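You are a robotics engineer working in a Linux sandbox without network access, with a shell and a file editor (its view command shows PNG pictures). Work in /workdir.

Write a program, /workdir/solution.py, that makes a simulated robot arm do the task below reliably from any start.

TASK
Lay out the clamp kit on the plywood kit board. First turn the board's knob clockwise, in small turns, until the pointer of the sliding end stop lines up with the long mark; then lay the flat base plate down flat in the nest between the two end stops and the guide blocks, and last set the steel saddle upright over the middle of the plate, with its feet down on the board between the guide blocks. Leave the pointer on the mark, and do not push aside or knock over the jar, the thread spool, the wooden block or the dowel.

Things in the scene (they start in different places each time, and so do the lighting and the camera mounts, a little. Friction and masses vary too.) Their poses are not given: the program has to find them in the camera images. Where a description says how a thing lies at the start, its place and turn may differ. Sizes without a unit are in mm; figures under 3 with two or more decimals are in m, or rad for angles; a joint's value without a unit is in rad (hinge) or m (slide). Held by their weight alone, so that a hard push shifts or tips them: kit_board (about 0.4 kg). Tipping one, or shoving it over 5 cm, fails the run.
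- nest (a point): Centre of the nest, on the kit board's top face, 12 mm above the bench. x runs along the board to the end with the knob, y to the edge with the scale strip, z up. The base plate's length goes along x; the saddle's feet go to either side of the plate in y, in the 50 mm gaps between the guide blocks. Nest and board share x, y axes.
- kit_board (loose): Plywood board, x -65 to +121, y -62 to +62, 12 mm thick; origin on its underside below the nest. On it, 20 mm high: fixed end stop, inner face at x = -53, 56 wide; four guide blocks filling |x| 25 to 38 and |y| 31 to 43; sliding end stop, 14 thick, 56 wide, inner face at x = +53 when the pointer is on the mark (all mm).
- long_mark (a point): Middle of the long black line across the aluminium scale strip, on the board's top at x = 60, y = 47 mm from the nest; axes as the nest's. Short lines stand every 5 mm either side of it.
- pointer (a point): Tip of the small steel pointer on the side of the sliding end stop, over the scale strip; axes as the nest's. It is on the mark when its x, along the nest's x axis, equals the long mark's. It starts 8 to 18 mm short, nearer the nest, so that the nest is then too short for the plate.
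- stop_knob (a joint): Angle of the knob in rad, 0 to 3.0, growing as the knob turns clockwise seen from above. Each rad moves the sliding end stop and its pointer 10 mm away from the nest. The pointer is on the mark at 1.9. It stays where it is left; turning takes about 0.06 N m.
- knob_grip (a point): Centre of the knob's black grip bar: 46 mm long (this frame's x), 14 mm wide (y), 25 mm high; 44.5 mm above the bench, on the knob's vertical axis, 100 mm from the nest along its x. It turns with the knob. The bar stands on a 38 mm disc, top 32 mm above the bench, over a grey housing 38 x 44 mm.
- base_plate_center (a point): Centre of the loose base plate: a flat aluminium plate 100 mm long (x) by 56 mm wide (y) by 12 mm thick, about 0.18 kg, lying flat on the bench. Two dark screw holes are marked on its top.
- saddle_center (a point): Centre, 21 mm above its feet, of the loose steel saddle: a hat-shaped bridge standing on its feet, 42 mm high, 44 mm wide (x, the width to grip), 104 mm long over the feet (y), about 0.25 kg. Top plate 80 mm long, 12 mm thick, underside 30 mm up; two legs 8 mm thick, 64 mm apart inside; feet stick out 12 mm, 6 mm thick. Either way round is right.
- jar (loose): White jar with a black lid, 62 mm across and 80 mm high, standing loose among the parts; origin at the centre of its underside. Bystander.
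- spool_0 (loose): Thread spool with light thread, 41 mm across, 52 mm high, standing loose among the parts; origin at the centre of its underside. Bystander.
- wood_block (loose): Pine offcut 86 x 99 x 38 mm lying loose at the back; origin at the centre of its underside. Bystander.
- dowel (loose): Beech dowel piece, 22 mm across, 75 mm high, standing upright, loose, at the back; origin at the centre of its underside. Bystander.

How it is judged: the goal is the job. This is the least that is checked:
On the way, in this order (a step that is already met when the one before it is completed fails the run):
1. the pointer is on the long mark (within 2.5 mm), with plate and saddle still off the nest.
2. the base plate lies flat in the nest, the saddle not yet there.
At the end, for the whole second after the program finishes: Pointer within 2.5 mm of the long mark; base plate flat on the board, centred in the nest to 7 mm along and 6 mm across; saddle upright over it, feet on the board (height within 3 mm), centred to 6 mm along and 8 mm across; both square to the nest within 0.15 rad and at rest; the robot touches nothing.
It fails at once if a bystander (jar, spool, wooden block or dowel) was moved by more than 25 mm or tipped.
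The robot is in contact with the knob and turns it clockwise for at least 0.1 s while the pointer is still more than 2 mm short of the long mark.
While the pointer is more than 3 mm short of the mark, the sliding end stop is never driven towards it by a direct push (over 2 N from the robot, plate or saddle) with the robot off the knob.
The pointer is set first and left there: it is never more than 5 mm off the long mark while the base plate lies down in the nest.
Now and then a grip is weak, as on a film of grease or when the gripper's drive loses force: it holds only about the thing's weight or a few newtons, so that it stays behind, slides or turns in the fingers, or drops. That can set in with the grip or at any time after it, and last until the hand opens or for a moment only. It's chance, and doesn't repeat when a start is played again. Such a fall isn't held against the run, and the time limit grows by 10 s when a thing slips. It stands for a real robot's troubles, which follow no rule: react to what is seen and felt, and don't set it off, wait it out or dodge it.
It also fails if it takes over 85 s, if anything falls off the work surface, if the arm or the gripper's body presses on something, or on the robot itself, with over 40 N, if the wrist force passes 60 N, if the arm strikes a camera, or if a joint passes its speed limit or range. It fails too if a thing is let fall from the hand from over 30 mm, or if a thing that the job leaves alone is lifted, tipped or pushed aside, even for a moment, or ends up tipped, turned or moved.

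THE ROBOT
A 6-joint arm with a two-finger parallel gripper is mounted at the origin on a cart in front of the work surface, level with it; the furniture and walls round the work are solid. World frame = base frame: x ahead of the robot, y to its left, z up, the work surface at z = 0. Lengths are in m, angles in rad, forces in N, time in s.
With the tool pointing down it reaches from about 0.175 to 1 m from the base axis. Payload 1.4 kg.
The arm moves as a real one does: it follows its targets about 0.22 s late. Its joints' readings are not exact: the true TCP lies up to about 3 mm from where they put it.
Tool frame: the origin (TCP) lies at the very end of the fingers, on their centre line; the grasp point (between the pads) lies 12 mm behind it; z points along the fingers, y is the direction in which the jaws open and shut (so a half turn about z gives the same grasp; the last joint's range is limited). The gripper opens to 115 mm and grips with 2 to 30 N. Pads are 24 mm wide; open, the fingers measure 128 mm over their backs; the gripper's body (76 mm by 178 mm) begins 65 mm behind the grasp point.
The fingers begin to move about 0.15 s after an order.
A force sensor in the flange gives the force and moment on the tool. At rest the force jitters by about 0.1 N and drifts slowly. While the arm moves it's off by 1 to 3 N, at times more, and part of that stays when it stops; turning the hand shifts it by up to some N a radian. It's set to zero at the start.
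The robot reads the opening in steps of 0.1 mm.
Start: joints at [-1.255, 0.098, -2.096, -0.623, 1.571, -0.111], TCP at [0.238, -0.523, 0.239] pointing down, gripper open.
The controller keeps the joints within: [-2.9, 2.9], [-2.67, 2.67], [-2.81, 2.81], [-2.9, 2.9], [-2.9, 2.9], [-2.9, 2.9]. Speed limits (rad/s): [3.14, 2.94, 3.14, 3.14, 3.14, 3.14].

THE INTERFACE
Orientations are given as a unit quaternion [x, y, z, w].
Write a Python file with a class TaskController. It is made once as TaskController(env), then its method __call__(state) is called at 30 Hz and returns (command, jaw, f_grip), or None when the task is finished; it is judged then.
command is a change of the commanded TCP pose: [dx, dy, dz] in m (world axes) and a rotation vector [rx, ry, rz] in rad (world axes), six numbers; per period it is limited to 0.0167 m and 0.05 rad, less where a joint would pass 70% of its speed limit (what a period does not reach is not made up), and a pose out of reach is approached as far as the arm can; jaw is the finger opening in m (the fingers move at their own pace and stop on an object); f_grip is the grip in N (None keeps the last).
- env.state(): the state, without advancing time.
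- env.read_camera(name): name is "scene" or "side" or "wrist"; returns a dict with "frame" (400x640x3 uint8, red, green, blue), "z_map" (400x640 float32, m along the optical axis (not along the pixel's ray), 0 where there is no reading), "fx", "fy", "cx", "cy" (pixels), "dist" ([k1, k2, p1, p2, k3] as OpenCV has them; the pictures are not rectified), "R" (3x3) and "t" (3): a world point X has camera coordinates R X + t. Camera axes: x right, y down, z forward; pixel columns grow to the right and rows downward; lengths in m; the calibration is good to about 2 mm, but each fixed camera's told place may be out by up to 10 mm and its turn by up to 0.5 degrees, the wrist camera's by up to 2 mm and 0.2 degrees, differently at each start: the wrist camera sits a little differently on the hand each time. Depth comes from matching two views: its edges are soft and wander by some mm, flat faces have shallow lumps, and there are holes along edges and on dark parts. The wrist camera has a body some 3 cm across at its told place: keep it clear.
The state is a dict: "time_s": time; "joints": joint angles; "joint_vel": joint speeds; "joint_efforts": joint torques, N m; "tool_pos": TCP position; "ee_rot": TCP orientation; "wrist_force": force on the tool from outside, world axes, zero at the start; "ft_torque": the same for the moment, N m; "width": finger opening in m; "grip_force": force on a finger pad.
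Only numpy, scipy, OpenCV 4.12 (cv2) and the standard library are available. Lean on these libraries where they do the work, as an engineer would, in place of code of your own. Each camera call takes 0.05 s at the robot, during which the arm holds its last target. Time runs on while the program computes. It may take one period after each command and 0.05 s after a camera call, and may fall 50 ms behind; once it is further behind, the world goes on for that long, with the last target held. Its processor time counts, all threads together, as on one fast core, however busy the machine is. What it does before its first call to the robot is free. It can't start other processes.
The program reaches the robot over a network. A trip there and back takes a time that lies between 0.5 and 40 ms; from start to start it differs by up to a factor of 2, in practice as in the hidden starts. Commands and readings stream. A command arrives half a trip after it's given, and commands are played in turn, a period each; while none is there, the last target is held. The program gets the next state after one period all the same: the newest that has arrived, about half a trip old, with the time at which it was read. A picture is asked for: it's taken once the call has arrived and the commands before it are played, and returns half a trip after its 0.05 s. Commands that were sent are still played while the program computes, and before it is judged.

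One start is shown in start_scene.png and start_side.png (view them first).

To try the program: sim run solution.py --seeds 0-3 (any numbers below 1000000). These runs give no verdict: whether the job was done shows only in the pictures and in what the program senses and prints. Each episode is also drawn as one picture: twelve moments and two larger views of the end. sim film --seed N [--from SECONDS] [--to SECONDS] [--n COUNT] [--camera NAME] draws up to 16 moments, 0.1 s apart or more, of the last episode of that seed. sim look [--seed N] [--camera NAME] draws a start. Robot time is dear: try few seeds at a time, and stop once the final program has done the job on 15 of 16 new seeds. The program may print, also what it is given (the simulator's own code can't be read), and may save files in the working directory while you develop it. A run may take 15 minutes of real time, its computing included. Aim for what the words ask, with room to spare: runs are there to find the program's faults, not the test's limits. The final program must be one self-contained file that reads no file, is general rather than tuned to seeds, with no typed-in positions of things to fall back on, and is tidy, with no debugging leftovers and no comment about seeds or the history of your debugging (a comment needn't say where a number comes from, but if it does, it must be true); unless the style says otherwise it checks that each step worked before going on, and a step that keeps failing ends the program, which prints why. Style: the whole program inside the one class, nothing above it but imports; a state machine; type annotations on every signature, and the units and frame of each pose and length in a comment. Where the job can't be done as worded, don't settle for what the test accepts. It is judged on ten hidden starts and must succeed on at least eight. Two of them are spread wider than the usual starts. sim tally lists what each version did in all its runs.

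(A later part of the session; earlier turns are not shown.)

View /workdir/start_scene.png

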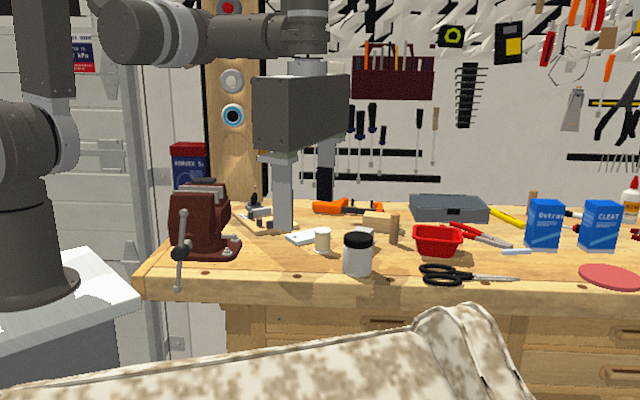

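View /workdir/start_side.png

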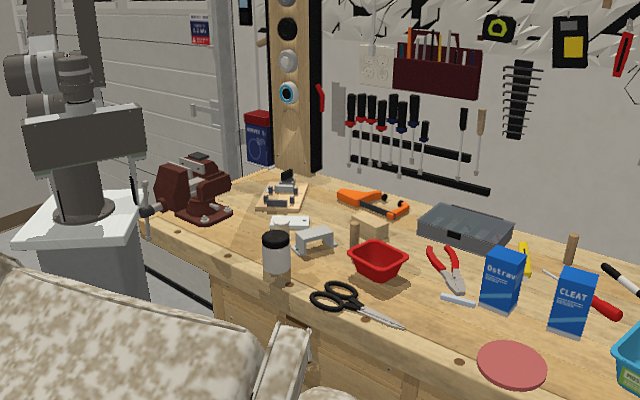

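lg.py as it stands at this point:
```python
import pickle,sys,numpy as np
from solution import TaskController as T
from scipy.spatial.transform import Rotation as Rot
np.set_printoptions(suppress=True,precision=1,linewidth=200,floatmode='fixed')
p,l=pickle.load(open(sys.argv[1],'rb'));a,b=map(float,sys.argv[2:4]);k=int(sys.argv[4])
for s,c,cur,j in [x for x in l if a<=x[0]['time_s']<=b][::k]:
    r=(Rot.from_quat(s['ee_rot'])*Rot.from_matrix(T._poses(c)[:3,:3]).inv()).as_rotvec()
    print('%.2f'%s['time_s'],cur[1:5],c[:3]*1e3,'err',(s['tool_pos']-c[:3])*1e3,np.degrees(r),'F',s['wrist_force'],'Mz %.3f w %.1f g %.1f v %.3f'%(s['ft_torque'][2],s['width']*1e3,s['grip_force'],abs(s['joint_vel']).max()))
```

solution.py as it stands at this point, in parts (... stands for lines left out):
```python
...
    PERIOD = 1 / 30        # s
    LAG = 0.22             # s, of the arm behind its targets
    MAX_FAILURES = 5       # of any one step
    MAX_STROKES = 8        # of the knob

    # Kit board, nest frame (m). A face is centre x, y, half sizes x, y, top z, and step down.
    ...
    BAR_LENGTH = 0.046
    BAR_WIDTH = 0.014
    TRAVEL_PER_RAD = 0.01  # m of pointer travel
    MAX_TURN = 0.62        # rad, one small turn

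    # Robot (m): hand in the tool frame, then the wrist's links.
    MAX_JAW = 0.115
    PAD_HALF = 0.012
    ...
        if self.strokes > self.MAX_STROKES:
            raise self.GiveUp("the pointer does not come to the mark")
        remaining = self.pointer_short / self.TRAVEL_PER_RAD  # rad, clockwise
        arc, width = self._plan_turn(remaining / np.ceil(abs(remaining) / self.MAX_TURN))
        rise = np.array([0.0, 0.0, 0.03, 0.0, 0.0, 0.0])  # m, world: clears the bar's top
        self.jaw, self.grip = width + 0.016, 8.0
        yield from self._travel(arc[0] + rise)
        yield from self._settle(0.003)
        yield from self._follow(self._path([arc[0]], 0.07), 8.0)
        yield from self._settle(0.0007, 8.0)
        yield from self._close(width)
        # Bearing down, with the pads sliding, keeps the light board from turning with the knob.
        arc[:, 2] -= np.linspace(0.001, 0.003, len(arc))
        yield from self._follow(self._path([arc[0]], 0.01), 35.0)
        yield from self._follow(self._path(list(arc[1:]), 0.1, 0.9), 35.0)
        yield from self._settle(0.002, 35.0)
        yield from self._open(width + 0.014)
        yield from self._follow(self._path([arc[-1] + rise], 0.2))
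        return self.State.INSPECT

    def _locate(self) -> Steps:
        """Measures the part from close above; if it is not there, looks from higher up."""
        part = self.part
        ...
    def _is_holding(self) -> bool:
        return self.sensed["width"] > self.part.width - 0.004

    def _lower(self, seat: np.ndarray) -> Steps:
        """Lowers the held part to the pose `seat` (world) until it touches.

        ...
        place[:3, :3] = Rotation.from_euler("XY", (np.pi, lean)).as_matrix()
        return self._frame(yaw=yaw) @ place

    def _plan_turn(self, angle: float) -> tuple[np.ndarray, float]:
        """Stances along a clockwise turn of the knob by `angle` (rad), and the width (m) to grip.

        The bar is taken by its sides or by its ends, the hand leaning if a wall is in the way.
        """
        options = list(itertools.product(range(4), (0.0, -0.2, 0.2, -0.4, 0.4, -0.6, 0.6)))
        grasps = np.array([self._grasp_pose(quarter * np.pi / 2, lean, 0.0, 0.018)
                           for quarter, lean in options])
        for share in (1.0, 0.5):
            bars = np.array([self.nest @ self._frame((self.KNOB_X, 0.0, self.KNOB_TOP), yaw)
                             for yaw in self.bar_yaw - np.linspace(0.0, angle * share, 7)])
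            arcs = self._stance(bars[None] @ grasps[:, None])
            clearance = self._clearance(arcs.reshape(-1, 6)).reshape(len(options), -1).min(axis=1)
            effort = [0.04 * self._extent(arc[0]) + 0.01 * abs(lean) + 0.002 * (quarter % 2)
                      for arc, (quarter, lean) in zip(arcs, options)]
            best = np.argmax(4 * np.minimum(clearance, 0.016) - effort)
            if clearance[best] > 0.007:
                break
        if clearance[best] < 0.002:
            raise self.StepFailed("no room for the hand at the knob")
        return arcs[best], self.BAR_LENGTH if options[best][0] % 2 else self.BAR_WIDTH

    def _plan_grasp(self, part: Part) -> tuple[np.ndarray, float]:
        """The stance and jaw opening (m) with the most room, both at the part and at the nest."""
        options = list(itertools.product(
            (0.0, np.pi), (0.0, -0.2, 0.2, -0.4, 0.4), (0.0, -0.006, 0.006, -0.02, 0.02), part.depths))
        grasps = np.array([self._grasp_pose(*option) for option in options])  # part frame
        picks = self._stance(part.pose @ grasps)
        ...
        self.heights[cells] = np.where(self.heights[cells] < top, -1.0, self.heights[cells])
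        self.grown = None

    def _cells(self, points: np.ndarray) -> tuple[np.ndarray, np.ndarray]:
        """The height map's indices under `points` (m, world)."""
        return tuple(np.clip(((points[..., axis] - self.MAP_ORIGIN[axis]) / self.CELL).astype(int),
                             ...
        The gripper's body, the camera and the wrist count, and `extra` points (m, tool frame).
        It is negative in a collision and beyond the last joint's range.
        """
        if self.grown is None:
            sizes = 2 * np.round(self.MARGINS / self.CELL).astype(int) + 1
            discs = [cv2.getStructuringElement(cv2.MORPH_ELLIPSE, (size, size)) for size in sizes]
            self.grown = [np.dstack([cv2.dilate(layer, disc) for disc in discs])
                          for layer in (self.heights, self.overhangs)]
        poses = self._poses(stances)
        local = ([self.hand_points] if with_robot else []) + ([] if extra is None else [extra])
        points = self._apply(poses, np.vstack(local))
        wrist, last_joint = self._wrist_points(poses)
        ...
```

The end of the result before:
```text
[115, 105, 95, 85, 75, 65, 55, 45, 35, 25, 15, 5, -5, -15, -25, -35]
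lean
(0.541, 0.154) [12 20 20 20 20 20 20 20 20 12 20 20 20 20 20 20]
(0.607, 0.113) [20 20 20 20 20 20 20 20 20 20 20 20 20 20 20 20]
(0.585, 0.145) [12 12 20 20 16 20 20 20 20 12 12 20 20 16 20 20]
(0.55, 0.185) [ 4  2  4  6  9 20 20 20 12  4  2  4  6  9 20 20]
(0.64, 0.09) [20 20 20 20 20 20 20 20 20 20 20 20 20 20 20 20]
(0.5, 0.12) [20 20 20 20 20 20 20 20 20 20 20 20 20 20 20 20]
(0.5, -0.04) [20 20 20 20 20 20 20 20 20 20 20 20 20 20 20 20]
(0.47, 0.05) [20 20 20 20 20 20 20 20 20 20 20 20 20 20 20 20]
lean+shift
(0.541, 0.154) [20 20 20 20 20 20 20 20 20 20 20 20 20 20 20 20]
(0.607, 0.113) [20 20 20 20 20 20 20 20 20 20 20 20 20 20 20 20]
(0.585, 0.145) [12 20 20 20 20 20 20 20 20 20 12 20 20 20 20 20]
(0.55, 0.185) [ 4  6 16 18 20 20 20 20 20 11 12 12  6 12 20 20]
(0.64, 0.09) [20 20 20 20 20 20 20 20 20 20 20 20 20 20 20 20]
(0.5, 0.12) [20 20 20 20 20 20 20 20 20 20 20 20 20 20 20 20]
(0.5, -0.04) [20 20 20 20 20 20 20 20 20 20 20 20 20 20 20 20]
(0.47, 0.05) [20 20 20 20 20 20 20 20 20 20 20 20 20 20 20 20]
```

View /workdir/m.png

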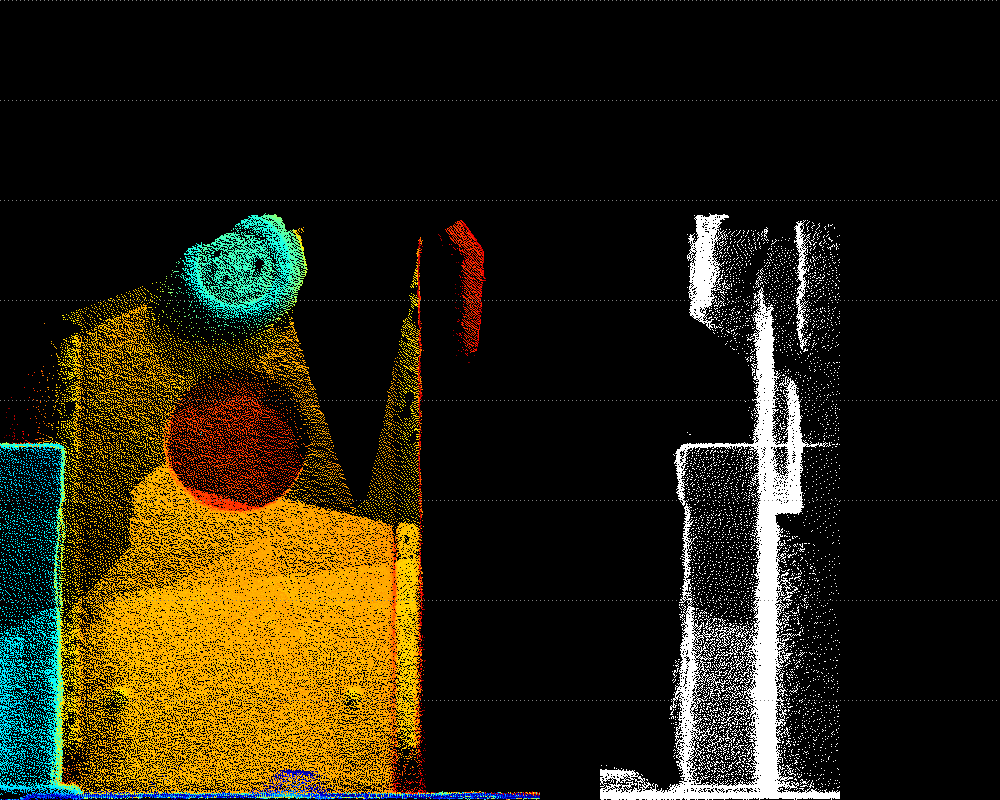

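```bash
cd /workdir; python3 - <<'E'
s=open('solution.py').read()
i=s.index("        arc, width = self._plan_turn(remaining");j=s.index("    def _locate(")
s=s[:i]+'''        arc, width = self._plan_turn(remaining / np.ceil(abs(remaining) / self.MAX_TURN))
        self.jaw, self.grip = width + 0.016, 10.0
        yield from self._travel(arc[0])
        yield from self._settle(0.004)
        yield from self._follow(self._path([arc[1]], 0.07), 8.0)
        yield from self._settle(0.001, 8.0)
        yield from self._close(width)
        yield from self._bear_down_along(self._path(list(arc[2:-1]), 0.1, 1.0))
        yield from self._open(width + 0.014)
        yield from self._follow(self._path([arc[-1]], 0.2))
        return self.State.INSPECT

'''+s[j:]
s=s.replace('''    def _lower(self, seat''','''    def _bear_down_along(self, path: np.ndarray) -> Steps:
        """Plays `path` (stances) pressing down, which keeps the light board from turning too."""
        base = np.array(self.sensed["wrist_force"])
        sink = 0.0006  # m below the path
        index, waiting = 0, 10
        while waiting > 0:
            yield self._command(path[index] - (0.0, 0.0, sink, 0.0, 0.0, 0.0))
            force = self.sensed["wrist_force"] - base  # N, world
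            sink += 1e-5 * (self.BEARING_FORCE - force[2])
            if sink > 0.004 or np.linalg.norm(force) > 25.0:
                yield from self._halt()
                raise self.StepFailed("the fingers slide on the knob" if sink > 0.004 else "the knob jams")
            if index == len(path) - 1:
                waiting -= 1
            elif force[2] > (0.5 if index == 0 else 0.1) * self.BEARING_FORCE:
                index += 1

    def _lower(self, seat''')
s=s.replace('''    MAX_TURN = 0.62        # rad, one small turn
''','''    MAX_TURN = 0.62        # rad, one small turn
    BEARING_FORCE = 6.0    # N, downwards on the knob while turning it
''')
i=s.index("    def _plan_turn(");j=s.index("    def _plan_grasp(")
s=s[:i]+'''    def _plan_turn(self, angle: float) -> tuple[np.ndarray, float]:
        """Stances along a clockwise turn of the knob by up to `angle` (rad), and the width (m) to grip.

        The first and last stance are above the knob. The bar is taken by its sides or by its
        ends, and the hand leans or grips off centre where a wall is in the way.
        """
        options = [(quarter, lean, shift) for quarter, lean, shift in itertools.product(
            range(4), np.arange(-5, 6) * 0.13, (0.0, -0.014, 0.014)) if not (quarter % 2 and shift)]
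        grasps = np.array([self._frame(yaw=quarter * np.pi / 2) @ self._grasp_pose(0.0, lean, shift, 0.017)
                           for quarter, lean, shift in options])  # frame of the bar's top
        for share in (1.0, 0.7, 0.4):
            bars = np.array([self.nest @ self._frame((self.KNOB_X, 0.0, self.KNOB_TOP), self.bar_yaw - turned)
                             for turned in angle * share * np.array([0, 0, 0.25, 0.5, 0.75, 1, 1])])
            arcs = self._stance(bars[None] @ grasps[:, None])
            arcs[:, (0, -1), 2] += 0.028
            clearance = self._clearance(arcs.reshape(-1, 6)).reshape(len(options), -1).min(axis=1)
            effort = [0.02 * self._extent(arc[0]) + 0.02 * abs(lean) + 0.6 * abs(shift) + 0.002 * (quarter % 2)
                      for arc, (quarter, lean, shift) in zip(arcs, options)]
            best = np.argmax(2 * np.minimum(clearance, 0.016) + 6 * np.minimum(clearance, 0.008) - effort)
            if clearance[best] > 0.007:
                break
        if clearance[best] < 0.002:
            raise self.StepFailed("no room for the hand at the knob")
        return arcs[best], self.BAR_LENGTH if options[best][0] % 2 else self.BAR_WIDTH

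'''+s[j:]
i=s.index("        if self.grown is None:\n");j=s.index("        poses = self._poses(stances)\n        local")
s=s[:i]+'''        if self.grown is None:
            self._grow_map()
'''+s[j:]
s=s.replace('''    def _cells(self''','''    def _grow_map(self) -> None:
        """Dilates the map by each of MARGINS, first completing walls where a finger hid them."""
        by_wall = cv2.dilate(self.overhangs, np.ones((31, 31), np.uint8)) > -self.MAP_SPLIT - 0.02
        hidden = by_wall & (self.heights > 0.11)
        layers = (np.where(hidden, self.MAP_SPLIT, self.heights), np.where(hidden, -self.MAP_SPLIT, self.overhangs))
        sizes = 2 * np.round(self.MARGINS / self.CELL).astype(int) + 1
        discs = [cv2.getStructuringElement(cv2.MORPH_ELLIPSE, (size, size)) for size in sizes]
        self.grown = [np.dstack([cv2.dilate(layer, disc) for disc in discs]) for layer in layers]

    def _cells(self''')
s=s.replace("MAX_STROKES = 8 ","MAX_STROKES = 10")
open('solution.py','w').write(s)
E
sed -i 's/arc\[0,:3\]/arc[1,:3]/' mk.py; python3 mk.py; sim run dev.py --seeds 3
```

```text
seed 3: ran (53.71 s, 1.33 s of it while the program computed)
  peaks (forces smoothed over 0.04 s; joint_speed as a share of its limit): {'wrist_N': 13.19, 'joint_speed': 0.49}
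  printed:
    [  6.5 s] pointer 16.7 mm short of the mark
       turn 0.56 w14 [539.6 139.8  42.3] [  0.    0.  -94.5] ->-126 clr 16 board 96.3 [551.7  54.3  14.3]
    [ 13.0 s] pointer 11.6 mm short of the mark
       turn 0.58 w14 [533.6 141.7  45.5] [12.  -8.8 53.9] ->21 clr 8 board 95.2 [550.9  53.4  14.4]
    [ 21.1 s] pointer 6.1 mm short of the mark
       turn 0.61 w14 [532.7 149.4  45.2] [  5.4 -13.9  21.2] ->-13 clr 8 board 93.5 [551.9  54.7  14.1]
    [ 27.1 s] pointer 0.6 mm short of the mark
       grasp [ 600.7 -158.1    4.3] [ -0.   -0.  -63.9] open 76 clr [16.] board 92.5 [552.4  54.8  14.2]
       held [  1.2  -0.4 -10. ] chg [ 1.5 -0.4 -0.3] [ -0.1  -0.1 179.7] F 30.0 w 55.7
       held [ 1.1 -0.1 -9.7] chg [-0.   0.3  0.2] [-0.  -0.  -0.2] F 30.0 w 55.7
       gap -0.0 [551.4  53.3  14.2]
    [ 39.0 s] pointer 0.6 mm short of the mark
    [ 39.0 s] base plate is off the nest's centre by [ 0.6 -1.1  0.2] mm, -0.016 rad
       grasp [ 489.8 -246.4   27.5] [ -0.   -0.2 -38.8] open 64 clr [16.] board 92.5 [551.3  53.1  14.4]
       held [  1.2  -0.3 -17.1] chg [ 1.1 -0.3  0.1] [   0.1   -0.2 -179.2] F 30.0 w 43.8
       held [  1.   -0.2 -16.7] chg [-0.2  0.1  0.4] [-0.  -0.1 -0.3] F 30.0 w 43.8
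       gap -0.2 [551.9  54.6  14.2]
    [ 52.2 s] pointer 0.5 mm short of the mark
    [ 52.2 s] base plate is off the nest's centre by [ 0.8 -1.3  0. ] mm, -0.005 rad
    [ 52.2 s] saddle is off the nest's centre by [-1.3 -0.2  0. ] mm, 0.013 rad
    [ 52.2 s] done: pointer on the mark, plate and saddle in the nest
    surv:0.0 insp:4.8 turn:6.5 insp:12.0 turn:13.0 insp:20.0 turn:21.1 insp:25.9 loca:27.1 pick:28.6 carr:32.6 plac:34.4 insp:37.6 loca:39.0 pick:40.8 carr:45.7 plac:48.1 insp:51.2
    d/r_156398268.pkl mount [0.1 1.7 0.5] bench 2.3
seed 3 drawn, picture: /workdir/pics/film_16_3.png
1 run
```

View /workdir/pics/film_16_3.png

```bash
cd /workdir; python3 lg.py d/r_156398268.pkl 9 12 3;python3 lg.py d/r_156398268.pkl 17 19.6 3; python3 lg.py d/r_156398268.pkl 29.6 37.6 3
```

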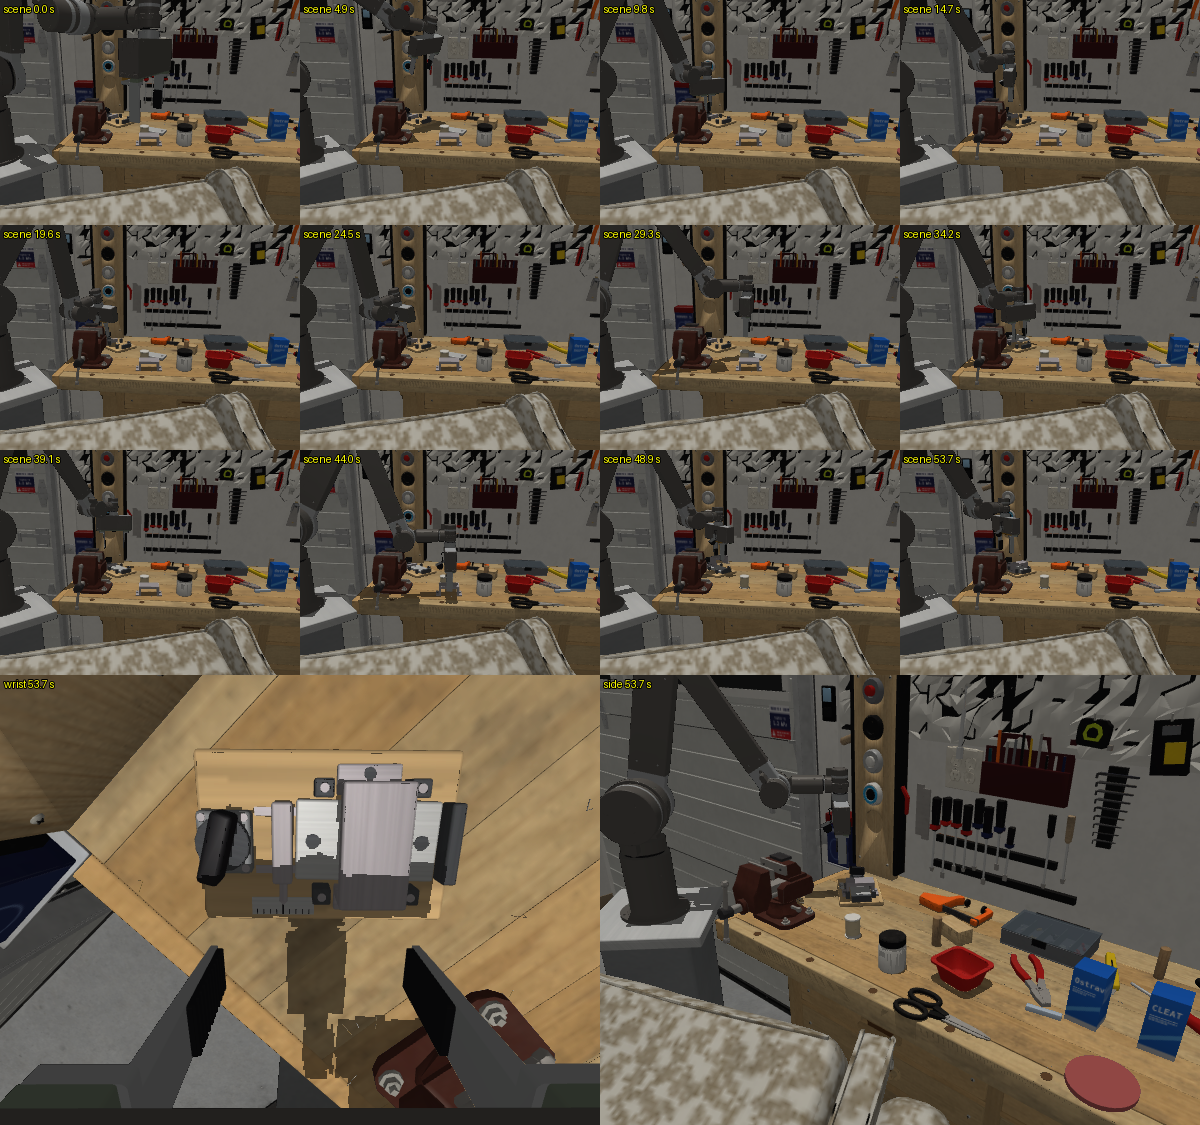

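```text
9.03 turn [539.6 139.8  42.3] err [-0.5 -0.7  1.1] [-0.1  0.2  0.0] F [ 0.5 -0.6 -0.6] Mz 0.010 w 30.0 g 0.0 v 0.036
9.12 turn [539.6 139.8  42.3] err [-0.0 -0.6  1.2] [-0.1  0.1  0.0] F [ 0.4 -0.9 -0.4] Mz 0.005 w 30.0 g 0.0 v 0.019
9.22 turn [539.6 139.8  42.3] err [ 0.3 -0.5  1.4] [-0.1  0.0  0.0] F [ 0.3 -0.6 -0.5] Mz 0.007 w 30.0 g 0.0 v 0.005
9.32 turn [539.6 139.8  42.3] err [ 0.4 -0.5  1.4] [-0.1 -0.0  0.0] F [-0.3 -0.7 -0.2] Mz 0.006 w 30.0 g 0.0 v 0.004
9.43 turn [539.6 139.8  42.3] err [ 0.3 -0.4  1.1] [-0.1 -0.0  0.0] F [-0.3 -0.7 -0.1] Mz 0.010 w 30.0 g 0.0 v 0.009
9.53 turn [539.6 139.8  42.3] err [ 0.2 -0.3  0.6] [-0.1  0.0  0.0] F [ 0.0 -1.1 -0.2] Mz 0.008 w 30.0 g 0.0 v 0.011
9.62 turn [539.6 139.8  42.3] err [ 0.1 -0.2  0.2] [-0.1  0.0  0.0] F [ 0.4 -0.4 -0.3] Mz 0.006 w 30.0 g 0.0 v 0.009
9.72 turn [539.6 139.8  42.3] err [ 0.1 -0.2 -0.0] [-0.0  0.0  0.0] F [ 0.1 -0.7 -0.1] Mz 0.004 w 25.6 g 0.0 v 0.003
9.82 turn [539.6 139.8  42.3] err [ 0.1 -0.1 -0.1] [-0.0  0.0  0.0] F [ 1.2 -0.2 -1.8] Mz 0.010 w 13.9 g 10.0 v 0.009
9.93 turn [539.6 139.8  41.7] err [ 0.1 -0.1  0.5] [-0.0  0.0  0.0] F [ 0.3 -0.9 -0.6] Mz 0.011 w 13.9 g 10.0 v 0.001
10.03 turn [539.6 139.8  41.5] err [ 0.1 -0.1  0.7] [-0.0  0.0  0.0] F [ 0.2 -1.2 -0.4] Mz 0.018 w 13.9 g 10.0 v 0.000
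10.12 turn [539.6 139.8  41.4] err [ 0.2 -0.1  0.8] [-0.0  0.0  0.2] F [-1.2 -1.1  2.6] Mz -0.017 w 13.9 g 10.0 v 0.017
10.22 turn [539.0 139.9  41.4] err [ 1.0 -0.2  0.7] [-0.0 -0.1  2.5] F [-1.9 -1.3  6.0] Mz -0.020 w 13.9 g 10.0 v 0.014
10.32 turn [537.8 140.1  41.4] err [ 2.4 -0.3  0.7] [-0.0 -0.1  7.3] F [-1.8 -0.9  5.2] Mz 0.079 w 13.9 g 10.0 v 0.131
10.43 turn [536.4 140.5  41.4] err [ 3.7 -0.6  0.8] [-0.0 -0.1 11.4] F [-1.5 -1.4  4.8] Mz 0.093 w 13.9 g 10.0 v 0.444
10.53 turn [535.1 141.0  41.4] err [ 4.6 -0.9  0.6] [-0.0 -0.2 13.7] F [-1.9 -0.8  8.9] Mz 0.109 w 13.9 g 10.0 v 0.726
10.62 turn [533.9 141.6  41.6] err [ 5.0 -1.2  0.5] [-0.0 -0.2 14.8] F [-1.9 -2.0  9.2] Mz 0.117 w 13.9 g 10.0 v 0.878
10.72 turn [532.8 142.2  41.7] err [ 4.8 -1.4  0.4] [-0.0 -0.2 14.4] F [-0.5 -1.2  8.5] Mz 0.106 w 13.9 g 10.0 v 0.950
10.82 turn [532.4 142.5  41.8] err [ 3.9 -1.1  0.3] [ 0.0 -0.2 11.0] F [-1.1 -0.3  8.2] Mz 0.105 w 13.9 g 10.0 v 0.942
10.93 turn [532.4 142.5  41.8] err [ 2.8 -0.6  0.3] [ 0.0 -0.2  6.3] F [ 0.6 -0.5  6.2] Mz 0.076 w 13.9 g 10.0 v 0.739
11.03 turn [532.4 142.5  41.8] err [ 2.0 -0.1  0.3] [ 0.0 -0.2  3.0] F [ 1.8 -0.5  4.6] Mz 0.069 w 13.9 g 10.0 v 0.417
11.12 turn [532.4 142.5  41.8] err [1.7 0.1 0.3] [ 0.0 -0.1  1.3] F [2.3 0.3 4.2] Mz 0.072 w 13.9 g 10.0 v 0.197
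11.22 turn [532.4 142.5  41.7] err [1.4 0.2 0.3] [ 0.0 -0.1  0.6] F [ 2.0 -0.1  4.9] Mz 0.059 w 13.9 g 10.0 v 0.083
11.32 turn [532.4 142.5  41.7] err [1.2 0.2 0.3] [ 0.0 -0.1  0.2] F [ 2.0 -0.3  4.0] Mz 0.055 w 13.9 g 10.0 v 0.034
11.43 turn [532.4 142.5  41.7] err [ 0.8  0.1 -0.0] [ 0.0 -0.1  0.1] F [ 0.2 -1.5 -1.1] Mz -0.000 w 15.1 g 0.0 v 0.039
11.53 turn [532.4 142.5  41.8] err [-0.8 -0.2 -1.1] [-0.0  0.2  0.0] F [ 0.4 -1.3 -0.6] Mz 0.008 w 25.3 g 0.0 v 0.015
11.62 turn [532.4 142.5  44.8] err [-1.1 -0.2 -4.2] [-0.0  0.2  0.0] F [ 0.1 -1.1 -0.7] Mz 0.014 w 27.7 g 0.0 v 0.002
11.72 turn [532.4 142.5  55.3] err [ -1.1  -0.2 -14.6] [-0.0  0.2  0.0] F [ 0.2 -1.3 -0.3] Mz 0.014 w 27.9 g 0.0 v 0.014
11.82 turn [532.4 142.5  66.4] err [ -1.3  -0.3 -24.2] [-0.0  0.3  0.0] F [ 0.3 -1.4 -1.4] Mz 0.016 w 28.0 g 0.0 v 0.122
11.93 turn [532.4 142.5  70.1] err [ -1.1  -0.2 -21.4] [-0.0  0.3  0.0] F [ 0.6 -1.0 -0.8] Mz 0.016 w 28.0 g 0.0 v 0.239
17.00 turn [533.6 141.7  45.5] err [-0.8 -0.2  3.5] [-0.0  0.1 -0.0] F [-1.8 -0.7 -0.4] Mz 0.008 w 30.0 g 0.0 v 0.140
17.10 turn [533.6 141.7  45.5] err [-0.9 -0.2  0.4] [-0.0  0.1 -0.0] F [-1.7 -0.7 -0.5] Mz 0.008 w 30.0 g 0.0 v 0.055
17.20 turn [533.6 141.7  45.5] err [-0.5 -0.2  0.0] [-0.0 -0.0 -0.0] F [-1.6 -0.1 -0.1] Mz 0.006 w 30.0 g 0.0 v 0.025
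17.30 turn [533.6 141.7  45.5] err [-0.0 -0.2  0.4] [ 0.0 -0.1 -0.0] F [-1.7 -0.7 -0.2] Mz 0.011 w 30.0 g 0.0 v 0.010
17.40 turn [533.6 141.7  45.5] err [ 0.1 -0.1  0.5] [ 0.0 -0.1 -0.0] F [-2.4 -0.5 -0.7] Mz 0.015 w 30.0 g 0.0 v 0.007
17.50 turn [533.6 141.7  45.5] err [ 0.0 -0.1  0.3] [ 0.0 -0.1 -0.0] F [-2.1 -0.5 -0.4] Mz 0.001 w 21.3 g 0.0 v 0.006
17.60 turn [533.6 141.7  45.5] err [ 0.0 -0.1  0.2] [ 0.0 -0.1  0.0] F [-2.7 -0.9  1.3] Mz 0.009 w 13.9 g 10.0 v 0.010
17.70 turn [533.6 141.7  44.9] err [ 0.0 -0.1  0.9] [ 0.0 -0.1  0.0] F [-3.3 -1.2  2.3] Mz 0.032 w 13.9 g 10.0 v 0.002
17.80 turn [533.6 141.7  44.7] err [ 0.1 -0.0  1.0] [ 0.0 -0.2  0.0] F [-3.7 -0.9  3.4] Mz 0.035 w 13.9 g 10.0 v 0.007
17.90 turn [533.6 141.7  44.6] err [ 0.4 -0.0  1.1] [ 0.0 -0.2  0.2] F [-4.5 -1.4  6.1] Mz 0.060 w 13.9 g 10.0 v 0.017
18.00 turn [533.2 142.1  44.6] err [ 1.1 -0.4  1.1] [ 0.1 -0.3  2.5] F [-4.4 -0.9  7.3] Mz 0.092 w 13.9 g 10.0 v 0.010
18.10 turn [532.3 142.9  44.5] err [ 2.2 -1.1  1.1] [ 0.1 -0.3  7.1] F [-4.1 -0.5  5.3] Mz 0.146 w 13.9 g 10.0 v 0.138
18.20 turn [532.0 143.2  44.4] err [ 2.9 -1.4  1.3] [ 0.0 -0.3  7.4] F [-1.5 -0.9  1.7] Mz 0.080 w 13.9 g 10.0 v 0.468
18.30 turn [531.7 143.5  44.2] err [ 2.8 -1.3  1.5] [-0.0 -0.3  6.2] F [-2.0 -0.5  4.1] Mz 0.067 w 13.9 g 10.0 v 0.557
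18.40 turn [530.8 144.6  44.2] err [ 3.3 -1.9  1.5] [-0.0 -0.4  9.4] F [-3.5 -2.7  7.0] Mz 0.049 w 13.9 g 10.0 v 0.380
18.50 turn [530.0 145.7  44.1] err [ 3.8 -2.5  1.6] [ 0.0 -0.3 12.3] F [-1.8 -0.3  4.3] Mz 0.123 w 13.9 g 10.0 v 0.637
18.60 turn [529.4 146.9  44.0] err [ 3.8 -2.9  1.7] [-0.0 -0.3 13.8] F [-2.2  0.5  5.0] Mz 0.129 w 13.9 g 10.0 v 0.854
18.70 turn [528.9 147.8  43.9] err [ 3.6 -2.7  1.7] [-0.0 -0.3 13.1] F [-3.8  0.6  6.2] Mz 0.153 w 13.9 g 10.0 v 0.965
18.80 turn [528.8 148.1  43.9] err [ 3.1 -1.8  1.8] [-0.1 -0.3  9.3] F [-3.3 -0.2  7.7] Mz 0.132 w 13.9 g 10.0 v 0.937
18.90 turn [528.8 148.1  43.9] err [ 2.6 -0.8  1.7] [-0.0 -0.4  5.0] F [-3.1 -1.3  8.8] Mz 0.075 w 13.9 g 10.0 v 0.675
19.00 turn [528.8 148.1  43.9] err [ 2.3 -0.1  1.7] [-0.0 -0.4  2.3] F [-3.3 -1.2  8.3] Mz 0.050 w 13.9 g 10.0 v 0.355
19.10 turn [528.8 148.1  43.9] err [2.2 0.2 1.7] [ 0.0 -0.4  1.0] F [-2.7 -0.4  7.4] Mz 0.093 w 13.9 g 10.0 v 0.160
19.20 turn [528.8 148.1  43.9] err [2.1 0.4 1.8] [ 0.0 -0.4  0.5] F [-2.2 -0.1  6.3] Mz 0.116 w 13.9 g 10.0 v 0.068
19.30 turn [528.8 148.1  43.9] err [2.1 0.4 1.8] [ 0.1 -0.4  0.2] F [-2.6  0.5  6.8] Mz 0.120 w 13.9 g 10.0 v 0.028
19.40 turn [528.8 148.1  43.9] err [1.4 0.1 0.9] [-0.0 -0.3  0.1] F [-1.1 -1.0 -0.5] Mz 0.003 w 18.3 g 0.0 v 0.030
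19.50 turn [528.8 148.1  44.3] err [ 0.2 -0.1 -0.6] [-0.0 -0.1  0.0] F [-1.6 -0.8 -0.7] Mz -0.004 w 26.7 g 0.0 v 0.010
19.60 turn [528.8 148.1  49.7] err [-0.2 -0.2 -6.2] [-0.0 -0.1  0.0] F [-1.5 -0.5 -0.7] Mz -0.008 w 27.8 g 0.0 v 0.002
29.61 pick [ 600.7 -158.0   39.8] err [-2.9  2.1 39.4] [-0.1 -0.2  2.8] F [ 0.2  0.5 -0.2] Mz 0.010 w 76.0 g 0.0 v 0.517
29.71 pick [ 600.7 -158.0   39.3] err [-1.7  0.9 19.4] [0.0 0.1 1.2] F [ 0.6 -0.5 -0.9] Mz -0.009 w 76.0 g 0.0 v 0.402
29.81 pick [ 600.7 -158.0   39.3] err [-2.1  0.8  5.8] [0.1 0.4 0.5] F [-0.3 -0.3 -1.6] Mz -0.001 w 76.0 g 0.0 v 0.194
29.91 pick [ 600.7 -158.0   39.3] err [-1.3  0.5  1.6] [0.1 0.3 0.2] F [ 0.9 -0.4 -0.0] Mz 0.004 w 76.0 g 0.0 v 0.084
30.01 pick [ 600.7 -158.0   39.3] err [ 0.1 -0.1  2.1] [-0.0 -0.0  0.1] F [ 0.1 -0.3 -0.1] Mz 0.004 w 76.0 g 0.0 v 0.037
30.11 pick [ 600.7 -158.0   38.4] err [ 0.7 -0.3  3.5] [-0.1 -0.2  0.0] F [ 0.2 -0.2  0.2] Mz 0.003 w 76.0 g 0.0 v 0.013
30.21 pick [ 600.7 -158.0   34.2] err [ 0.6 -0.3  7.0] [-0.1 -0.1  0.0] F [-0.1 -0.4 -0.1] Mz 0.004 w 76.0 g 0.0 v 0.018
30.31 pick [ 600.7 -158.0   28.3] err [ 0.5 -0.2 11.7] [-0.1 -0.1  0.0] F [-0.3 -0.6 -0.3] Mz 0.006 w 76.0 g 0.0 v 0.040
30.41 pick [ 600.7 -158.0   22.3] err [ 0.5 -0.2 14.9] [-0.1 -0.1  0.0] F [-0.3 -0.7 -0.3] Mz 0.014 w 76.0 g 0.0 v 0.091
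30.51 pick [ 600.7 -158.0   16.3] err [ 0.3 -0.2 15.9] [-0.1 -0.1  0.0] F [-0.4 -0.0 -0.6] Mz -0.001 w 76.0 g 0.0 v 0.130
30.61 pick [ 600.7 -158.1   10.3] err [-0.1 -0.1 15.6] [-0.0  0.0  0.0] F [-0.1 -0.7  0.0] Mz -0.002 w 76.0 g 0.0 v 0.141
30.71 pick [ 600.7 -158.1    5.6] err [-0.2 -0.1 14.1] [-0.0  0.1  0.0] F [ 0.5 -0.2  0.5] Mz -0.007 w 76.0 g 0.0 v 0.139
30.81 pick [ 600.7 -158.1    4.3] err [-0.2 -0.1  9.7] [-0.0  0.1  0.0] F [-0.3  0.4 -0.2] Mz 0.006 w 76.0 g 0.0 v 0.133
30.91 pick [ 600.7 -158.1    4.3] err [-0.3 -0.1  4.5] [-0.0  0.1  0.0] F [-0.2 -0.5 -0.2] Mz 0.007 w 76.0 g 0.0 v 0.101
31.01 pick [ 600.7 -158.1    4.3] err [-0.5 -0.0  1.3] [0.0 0.1 0.0] F [-0.2  0.1 -0.5] Mz -0.001 w 76.0 g 0.0 v 0.045
31.11 pick [ 600.7 -158.1    4.3] err [-0.3 -0.1  0.5] [-0.0  0.1  0.0] F [ 0.5  0.2 -0.1] Mz 0.007 w 76.0 g 0.0 v 0.021
31.21 pick [ 600.7 -158.1    4.3] err [ 0.1 -0.2  0.7] [-0.0 -0.0  0.0] F [ 0.2  0.0 -0.3] Mz 0.010 w 76.0 g 0.0 v 0.009
31.31 pick [ 600.7 -158.1    4.3] err [ 0.2 -0.3  0.8] [-0.1 -0.0  0.0] F [ 0.1  0.1 -0.3] Mz -0.005 w 76.0 g 0.0 v 0.004
31.41 pick [ 600.7 -158.1    4.3] err [ 0.2 -0.3  0.6] [-0.1 -0.0  0.0] F [-0.2  0.1 -0.4] Mz -0.012 w 67.3 g 0.0 v 0.005
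31.51 pick [ 600.7 -158.1    4.3] err [ 0.1 -0.3  0.3] [-0.1 -0.0  0.0] F [0.5 0.1 0.2] Mz -0.003 w 55.7 g 30.0 v 0.006
31.61 pick [ 600.7 -158.1    4.4] err [ 0.1 -0.3  0.3] [-0.1 -0.0  0.0] F [-0.2  0.2  1.2] Mz -0.012 w 55.7 g 30.0 v 0.001
31.71 pick [ 600.7 -158.1    7.2] err [ 0.1 -0.3 -2.6] [-0.1 -0.0  0.0] F [-0.7  0.1  1.7] Mz 0.010 w 55.7 g 30.0 v 0.002
31.81 pick [ 600.7 -158.1   16.4] err [  0.1  -0.3 -11.7] [-0.1 -0.0  0.0] F [-0.7  0.2  1.6] Mz 0.004 w 55.7 g 30.0 v 0.001
31.91 pick [ 600.7 -158.1   28.3] err [ -0.4  -0.1 -23.4] [0.0 0.1 0.0] F [ 0.4  0.2 -4.0] Mz 0.009 w 55.7 g 30.0 v 0.114
32.01 pick [ 600.7 -158.1   40.0] err [ -1.1   0.2 -30.3] [0.1 0.3 0.0] F [-0.4  0.4 -3.4] Mz -0.004 w 55.7 g 30.0 v 0.191
32.11 pick [ 600.7 -158.1   47.6] err [ -0.6   0.0 -27.4] [0.0 0.2 0.0] F [ 0.6 -1.0 -2.2] Mz -0.006 w 55.7 g 30.0 v 0.273
32.21 pick [ 600.7 -158.1   49.3] err [  0.4  -0.4 -16.4] [-0.1 -0.1  0.0] F [-0.6 -0.2 -2.1] Mz 0.002 w 55.7 g 30.0 v 0.265
32.31 pick [ 600.7 -158.1   49.3] err [ 1.2 -0.7 -6.0] [-0.1 -0.2  0.0] F [ 0.1 -0.6 -1.8] Mz -0.012 w 55.7 g 30.0 v 0.173
32.41 pick [ 600.7 -158.1   49.3] err [ 1.2 -0.6 -1.0] [-0.1 -0.2  0.0] F [-0.3 -0.1 -2.0] Mz -0.001 w 55.7 g 30.0 v 0.071
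32.51 carr [ 600.7 -158.0   49.3] err [ 0.4 -0.4 -0.6] [-0.1 -0.1  0.0] F [-0.6 -0.4 -2.5] Mz -0.004 w 55.7 g 30.0 v 0.035
32.68 carr [ 600.0 -154.8   49.3] err [ 0.3 -3.3 -1.2] [-0.0  0.1  0.4] F [ 0.2 -0.1 -2.1] Mz -0.004 w 55.7 g 30.0 v 0.005
32.78 carr [ 597.1 -142.3   49.2] err [  3.1 -15.8  -0.9] [-0.0  0.1  1.7] F [-0.1 -0.4 -2.2] Mz 0.002 w 55.7 g 30.0 v 0.032
32.88 carr [ 592.6 -122.3   49.1] err [  7.2 -34.1  -0.6] [-0.0  0.1  3.5] F [-0.0 -1.1 -2.9] Mz 0.013 w 55.7 g 30.0 v 0.175
32.98 carr [ 587.7 -100.9   49.0] err [ 10.6 -47.7  -0.2] [-0.0  0.0  5.0] F [-0.0 -1.9 -3.2] Mz 0.005 w 55.7 g 30.0 v 0.395
33.08 carr [582.8 -79.4  48.9] err [ 12.1 -54.4  -0.2] [-0.0  0.0  5.8] F [ 0.1 -0.8 -1.8] Mz 0.000 w 55.7 g 30.0 v 0.573
33.18 carr [577.9 -58.0  48.8] err [ 12.6 -56.9  -0.2] [0.0 0.1 6.2] F [-0.3 -0.7 -3.2] Mz 0.007 w 55.7 g 30.0 v 0.670
33.28 carr [573.0 -36.5  48.7] err [ 12.9 -57.7  -0.1] [0.0 0.1 6.3] F [ 0.2 -1.0 -2.3] Mz 0.010 w 55.7 g 30.0 v 0.719
33.38 carr [568.1 -15.1  48.6] err [ 13.1 -58.0  -0.0] [0.0 0.1 6.4] F [-0.1 -0.9 -2.3] Mz 0.001 w 55.7 g 30.0 v 0.746
33.48 carr [563.2   6.4  48.5] err [ 13.1 -58.1   0.0] [0.0 0.1 6.5] F [-1.0 -1.5 -2.0] Mz -0.011 w 55.7 g 30.0 v 0.762
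33.58 carr [558.3  27.7  48.4] err [ 13.1 -58.1   0.0] [0.0 0.1 6.5] F [ 0.9 -0.8 -2.0] Mz -0.002 w 55.7 g 30.0 v 0.774
33.68 carr [554.2  45.8  48.3] err [ 12.4 -54.8   0.0] [0.0 0.1 6.1] F [ 0.7  0.6 -3.3] Mz 0.008 w 55.7 g 30.0 v 0.782
33.78 carr [552.2  54.6  48.3] err [  9.5 -42.3  -0.0] [0.0 0.1 4.7] F [ 0.8  0.2 -2.3] Mz 0.006 w 55.7 g 30.0 v 0.754
33.88 carr [551.9  56.0  48.2] err [  5.3 -24.6  -0.1] [-0.0  0.1  2.9] F [-0.0  0.3 -2.7] Mz -0.003 w 55.7 g 30.0 v 0.600
33.98 carr [551.9  56.0  48.2] err [  2.1 -11.0  -0.2] [-0.0  0.1  1.5] F [-0.4 -0.2 -2.3] Mz 0.006 w 55.7 g 30.0 v 0.358
34.08 carr [551.9  56.0  48.2] err [ 0.5 -4.3 -0.1] [-0.0  0.1  0.7] F [ 1.0 -0.5 -2.5] Mz -0.004 w 55.7 g 30.0 v 0.172
34.18 carr [551.9  56.0  48.2] err [ 0.3 -1.9 -0.0] [-0.0  0.1  0.3] F [ 0.6 -0.6 -2.1] Mz -0.007 w 55.7 g 30.0 v 0.074
34.28 carr [551.9  56.0  48.2] err [ 0.2 -1.2  0.0] [-0.0  0.0  0.1] F [ 0.4 -0.5 -2.6] Mz 0.005 w 55.7 g 30.0 v 0.030
34.47 plac [551.7  55.5  48.2] err [ 0.2 -0.2 -0.1] [-0.0  0.0  0.1] F [ 0.5 -0.3 -2.4] Mz 0.023 w 55.7 g 30.0 v 0.008
34.57 plac [551.3  54.6  48.2] err [ 0.5  1.0 -0.1] [0.0 0.0 0.3] F [ 0.6 -0.5 -2.8] Mz 0.016 w 55.7 g 30.0 v 0.007
34.67 plac [551.2  54.4  48.2] err [ 0.5  1.1 -0.0] [0.0 0.0 0.3] F [ 0.4 -0.5 -2.3] Mz 0.004 w 55.7 g 30.0 v 0.015
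34.77 plac [551.2  54.4  48.2] err [0.2 1.1 0.0] [-0.0  0.0  0.2] F [ 0.3 -0.6 -2.9] Mz 0.015 w 55.7 g 30.0 v 0.014
34.87 plac [551.2  54.4  48.2] err [-0.1  1.0  0.0] [-0.0  0.0  0.1] F [ 0.5 -0.7 -2.5] Mz 0.013 w 55.7 g 30.0 v 0.007
34.97 plac [551.2  54.4  48.2] err [-0.1  0.7  0.0] [-0.0  0.0  0.1] F [ 0.5 -0.4 -2.5] Mz -0.004 w 55.7 g 30.0 v 0.005
35.07 plac [551.2  54.4  48.0] err [-0.1  0.5  0.3] [-0.0  0.0  0.0] F [ 0.3 -0.6 -2.6] Mz -0.008 w 55.7 g 30.0 v 0.005
35.17 plac [551.2  54.4  45.9] err [-0.0  0.3  2.4] [-0.0  0.0  0.0] F [ 0.3 -0.7 -2.9] Mz 0.000 w 55.7 g 30.0 v 0.003
35.27 plac [551.2  54.4  42.4] err [0.1 0.1 6.0] [-0.0 -0.0 -0.0] F [ 0.2 -0.6 -2.8] Mz -0.005 w 55.7 g 30.0 v 0.020
35.37 plac [551.2  54.4  38.9] err [0.6 0.1 9.2] [-0.0 -0.1 -0.0] F [ 1.2 -0.6 -1.6] Mz 0.018 w 55.7 g 30.0 v 0.053
35.47 plac [551.2  54.4  35.4] err [0.3 0.0 9.9] [-0.0 -0.1 -0.0] F [ 0.7 -0.4 -2.0] Mz 0.018 w 55.7 g 30.0 v 0.089
35.57 plac [551.2  54.4  31.9] err [-0.4  0.0  9.3] [-0.0  0.0 -0.0] F [ 0.7  0.0 -2.0] Mz -0.005 w 55.7 g 30.0 v 0.102
35.67 plac [551.2  54.4  28.4] err [-0.8  0.0  8.8] [-0.0  0.1 -0.0] F [ 1.3 -0.7 -2.0] Mz 0.015 w 55.7 g 30.0 v 0.097
35.77 plac [551.2  54.4  24.9] err [-0.5  0.0  8.9] [-0.0  0.1 -0.0] F [ 0.5 -0.6 -2.1] Mz 0.013 w 55.7 g 30.0 v 0.093
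35.87 plac [551.2  54.4  21.7] err [-0.2 -0.0  8.9] [-0.0  0.0 -0.0] F [ 0.5 -0.8 -2.3] Mz 0.003 w 55.7 g 30.0 v 0.093
35.97 plac [551.2  54.4  20.5] err [-0.1 -0.0  6.7] [-0.0  0.0 -0.0] F [-0.2 -0.7 -2.5] Mz 0.001 w 55.7 g 30.0 v 0.094
36.07 plac [551.2  54.4  20.1] err [-0.2 -0.0  3.9] [-0.0  0.0 -0.0] F [ 0.4 -0.6 -2.2] Mz 0.008 w 55.7 g 30.0 v 0.079
36.17 plac [551.2  54.4  18.8] err [-0.4 -0.0  2.8] [-0.0  0.1 -0.0] F [-0.3 -0.3 -2.7] Mz -0.007 w 55.7 g 30.0 v 0.042
36.27 plac [551.2  54.4  17.5] err [-0.2 -0.0  3.1] [-0.0  0.0 -0.0] F [ 0.4 -0.4 -2.4] Mz 0.001 w 55.7 g 30.0 v 0.033
36.37 plac [551.2  54.4  16.3] err [ 0.1 -0.0  3.7] [-0.0 -0.0 -0.0] F [ 0.0 -0.1 -2.1] Mz 0.001 w 55.7 g 30.0 v 0.030
36.47 plac [551.2  54.4  15.0] err [ 0.2 -0.0  3.8] [-0.0 -0.0 -0.0] F [-0.1 -1.0 -2.2] Mz 0.005 w 55.7 g 30.0 v 0.035
36.57 plac [551.2  54.4  15.0] err [ 0.0 -0.0  2.3] [-0.0 -0.0 -0.0] F [ 0.1 -0.4 -2.0] Mz 0.000 w 55.7 g 30.0 v 0.038
36.67 plac [551.3  54.4  16.5] err [ 0.4 -0.0 -0.0] [-0.0 -0.1 -0.0] F [-1.4 -0.5  3.9] Mz 0.001 w 55.7 g 30.0 v 0.057
36.77 plac [551.3  54.4  16.5] err [ 1.0 -0.0 -0.0] [-0.0 -0.2  0.0] F [-1.0 -0.4  4.2] Mz -0.004 w 55.7 g 30.0 v 0.001
36.87 plac [551.3  54.4  16.5] err [ 0.9 -0.1 -0.2] [-0.0 -0.1 -0.0] F [ 0.1 -0.5  0.4] Mz -0.005 w 56.8 g 0.0 v 0.037
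36.97 plac [551.3  54.4  16.6] err [ 0.3 -0.1 -0.7] [-0.0  0.0 -0.0] F [ 0.6 -0.6  0.0] Mz -0.002 w 66.5 g 0.0 v 0.003
37.07 plac [551.3  54.4  19.4] err [ 0.2 -0.1 -3.3] [-0.0  0.0 -0.0] F [ 0.0 -0.8 -0.1] Mz 0.013 w 68.8 g 0.0 v 0.008
37.17 plac [551.3  54.4  29.4] err [  0.0  -0.1 -13.1] [-0.0  0.0 -0.0] F [ 0.7 -0.4 -0.3] Mz -0.008 w 69.0 g 0.0 v 0.021
37.27 plac [551.3  54.4  44.0] err [ -0.5  -0.1 -26.3] [-0.0  0.1 -0.0] F [ 0.8 -0.7 -0.4] Mz 0.001 w 69.0 g 0.0 v 0.104
37.37 plac [551.3  54.4  57.7] err [ -1.0  -0.1 -34.3] [-0.0  0.3 -0.0] F [ 1.0 -0.9 -0.3] Mz 0.007 w 69.0 g 0.0 v 0.244
37.47 plac [551.3  54.4  65.2] err [ -0.6  -0.1 -30.0] [-0.0  0.2 -0.0] F [ 1.8 -1.0 -0.1] Mz 0.005 w 69.0 g 0.0 v 0.358
37.57 plac [551.3  54.4  66.5] err [  0.5  -0.1 -17.1] [-0.0 -0.1 -0.0] F [-0.1 -0.7 -0.2] Mz -0.004 w 69.0 g 0.0 v 0.340
```

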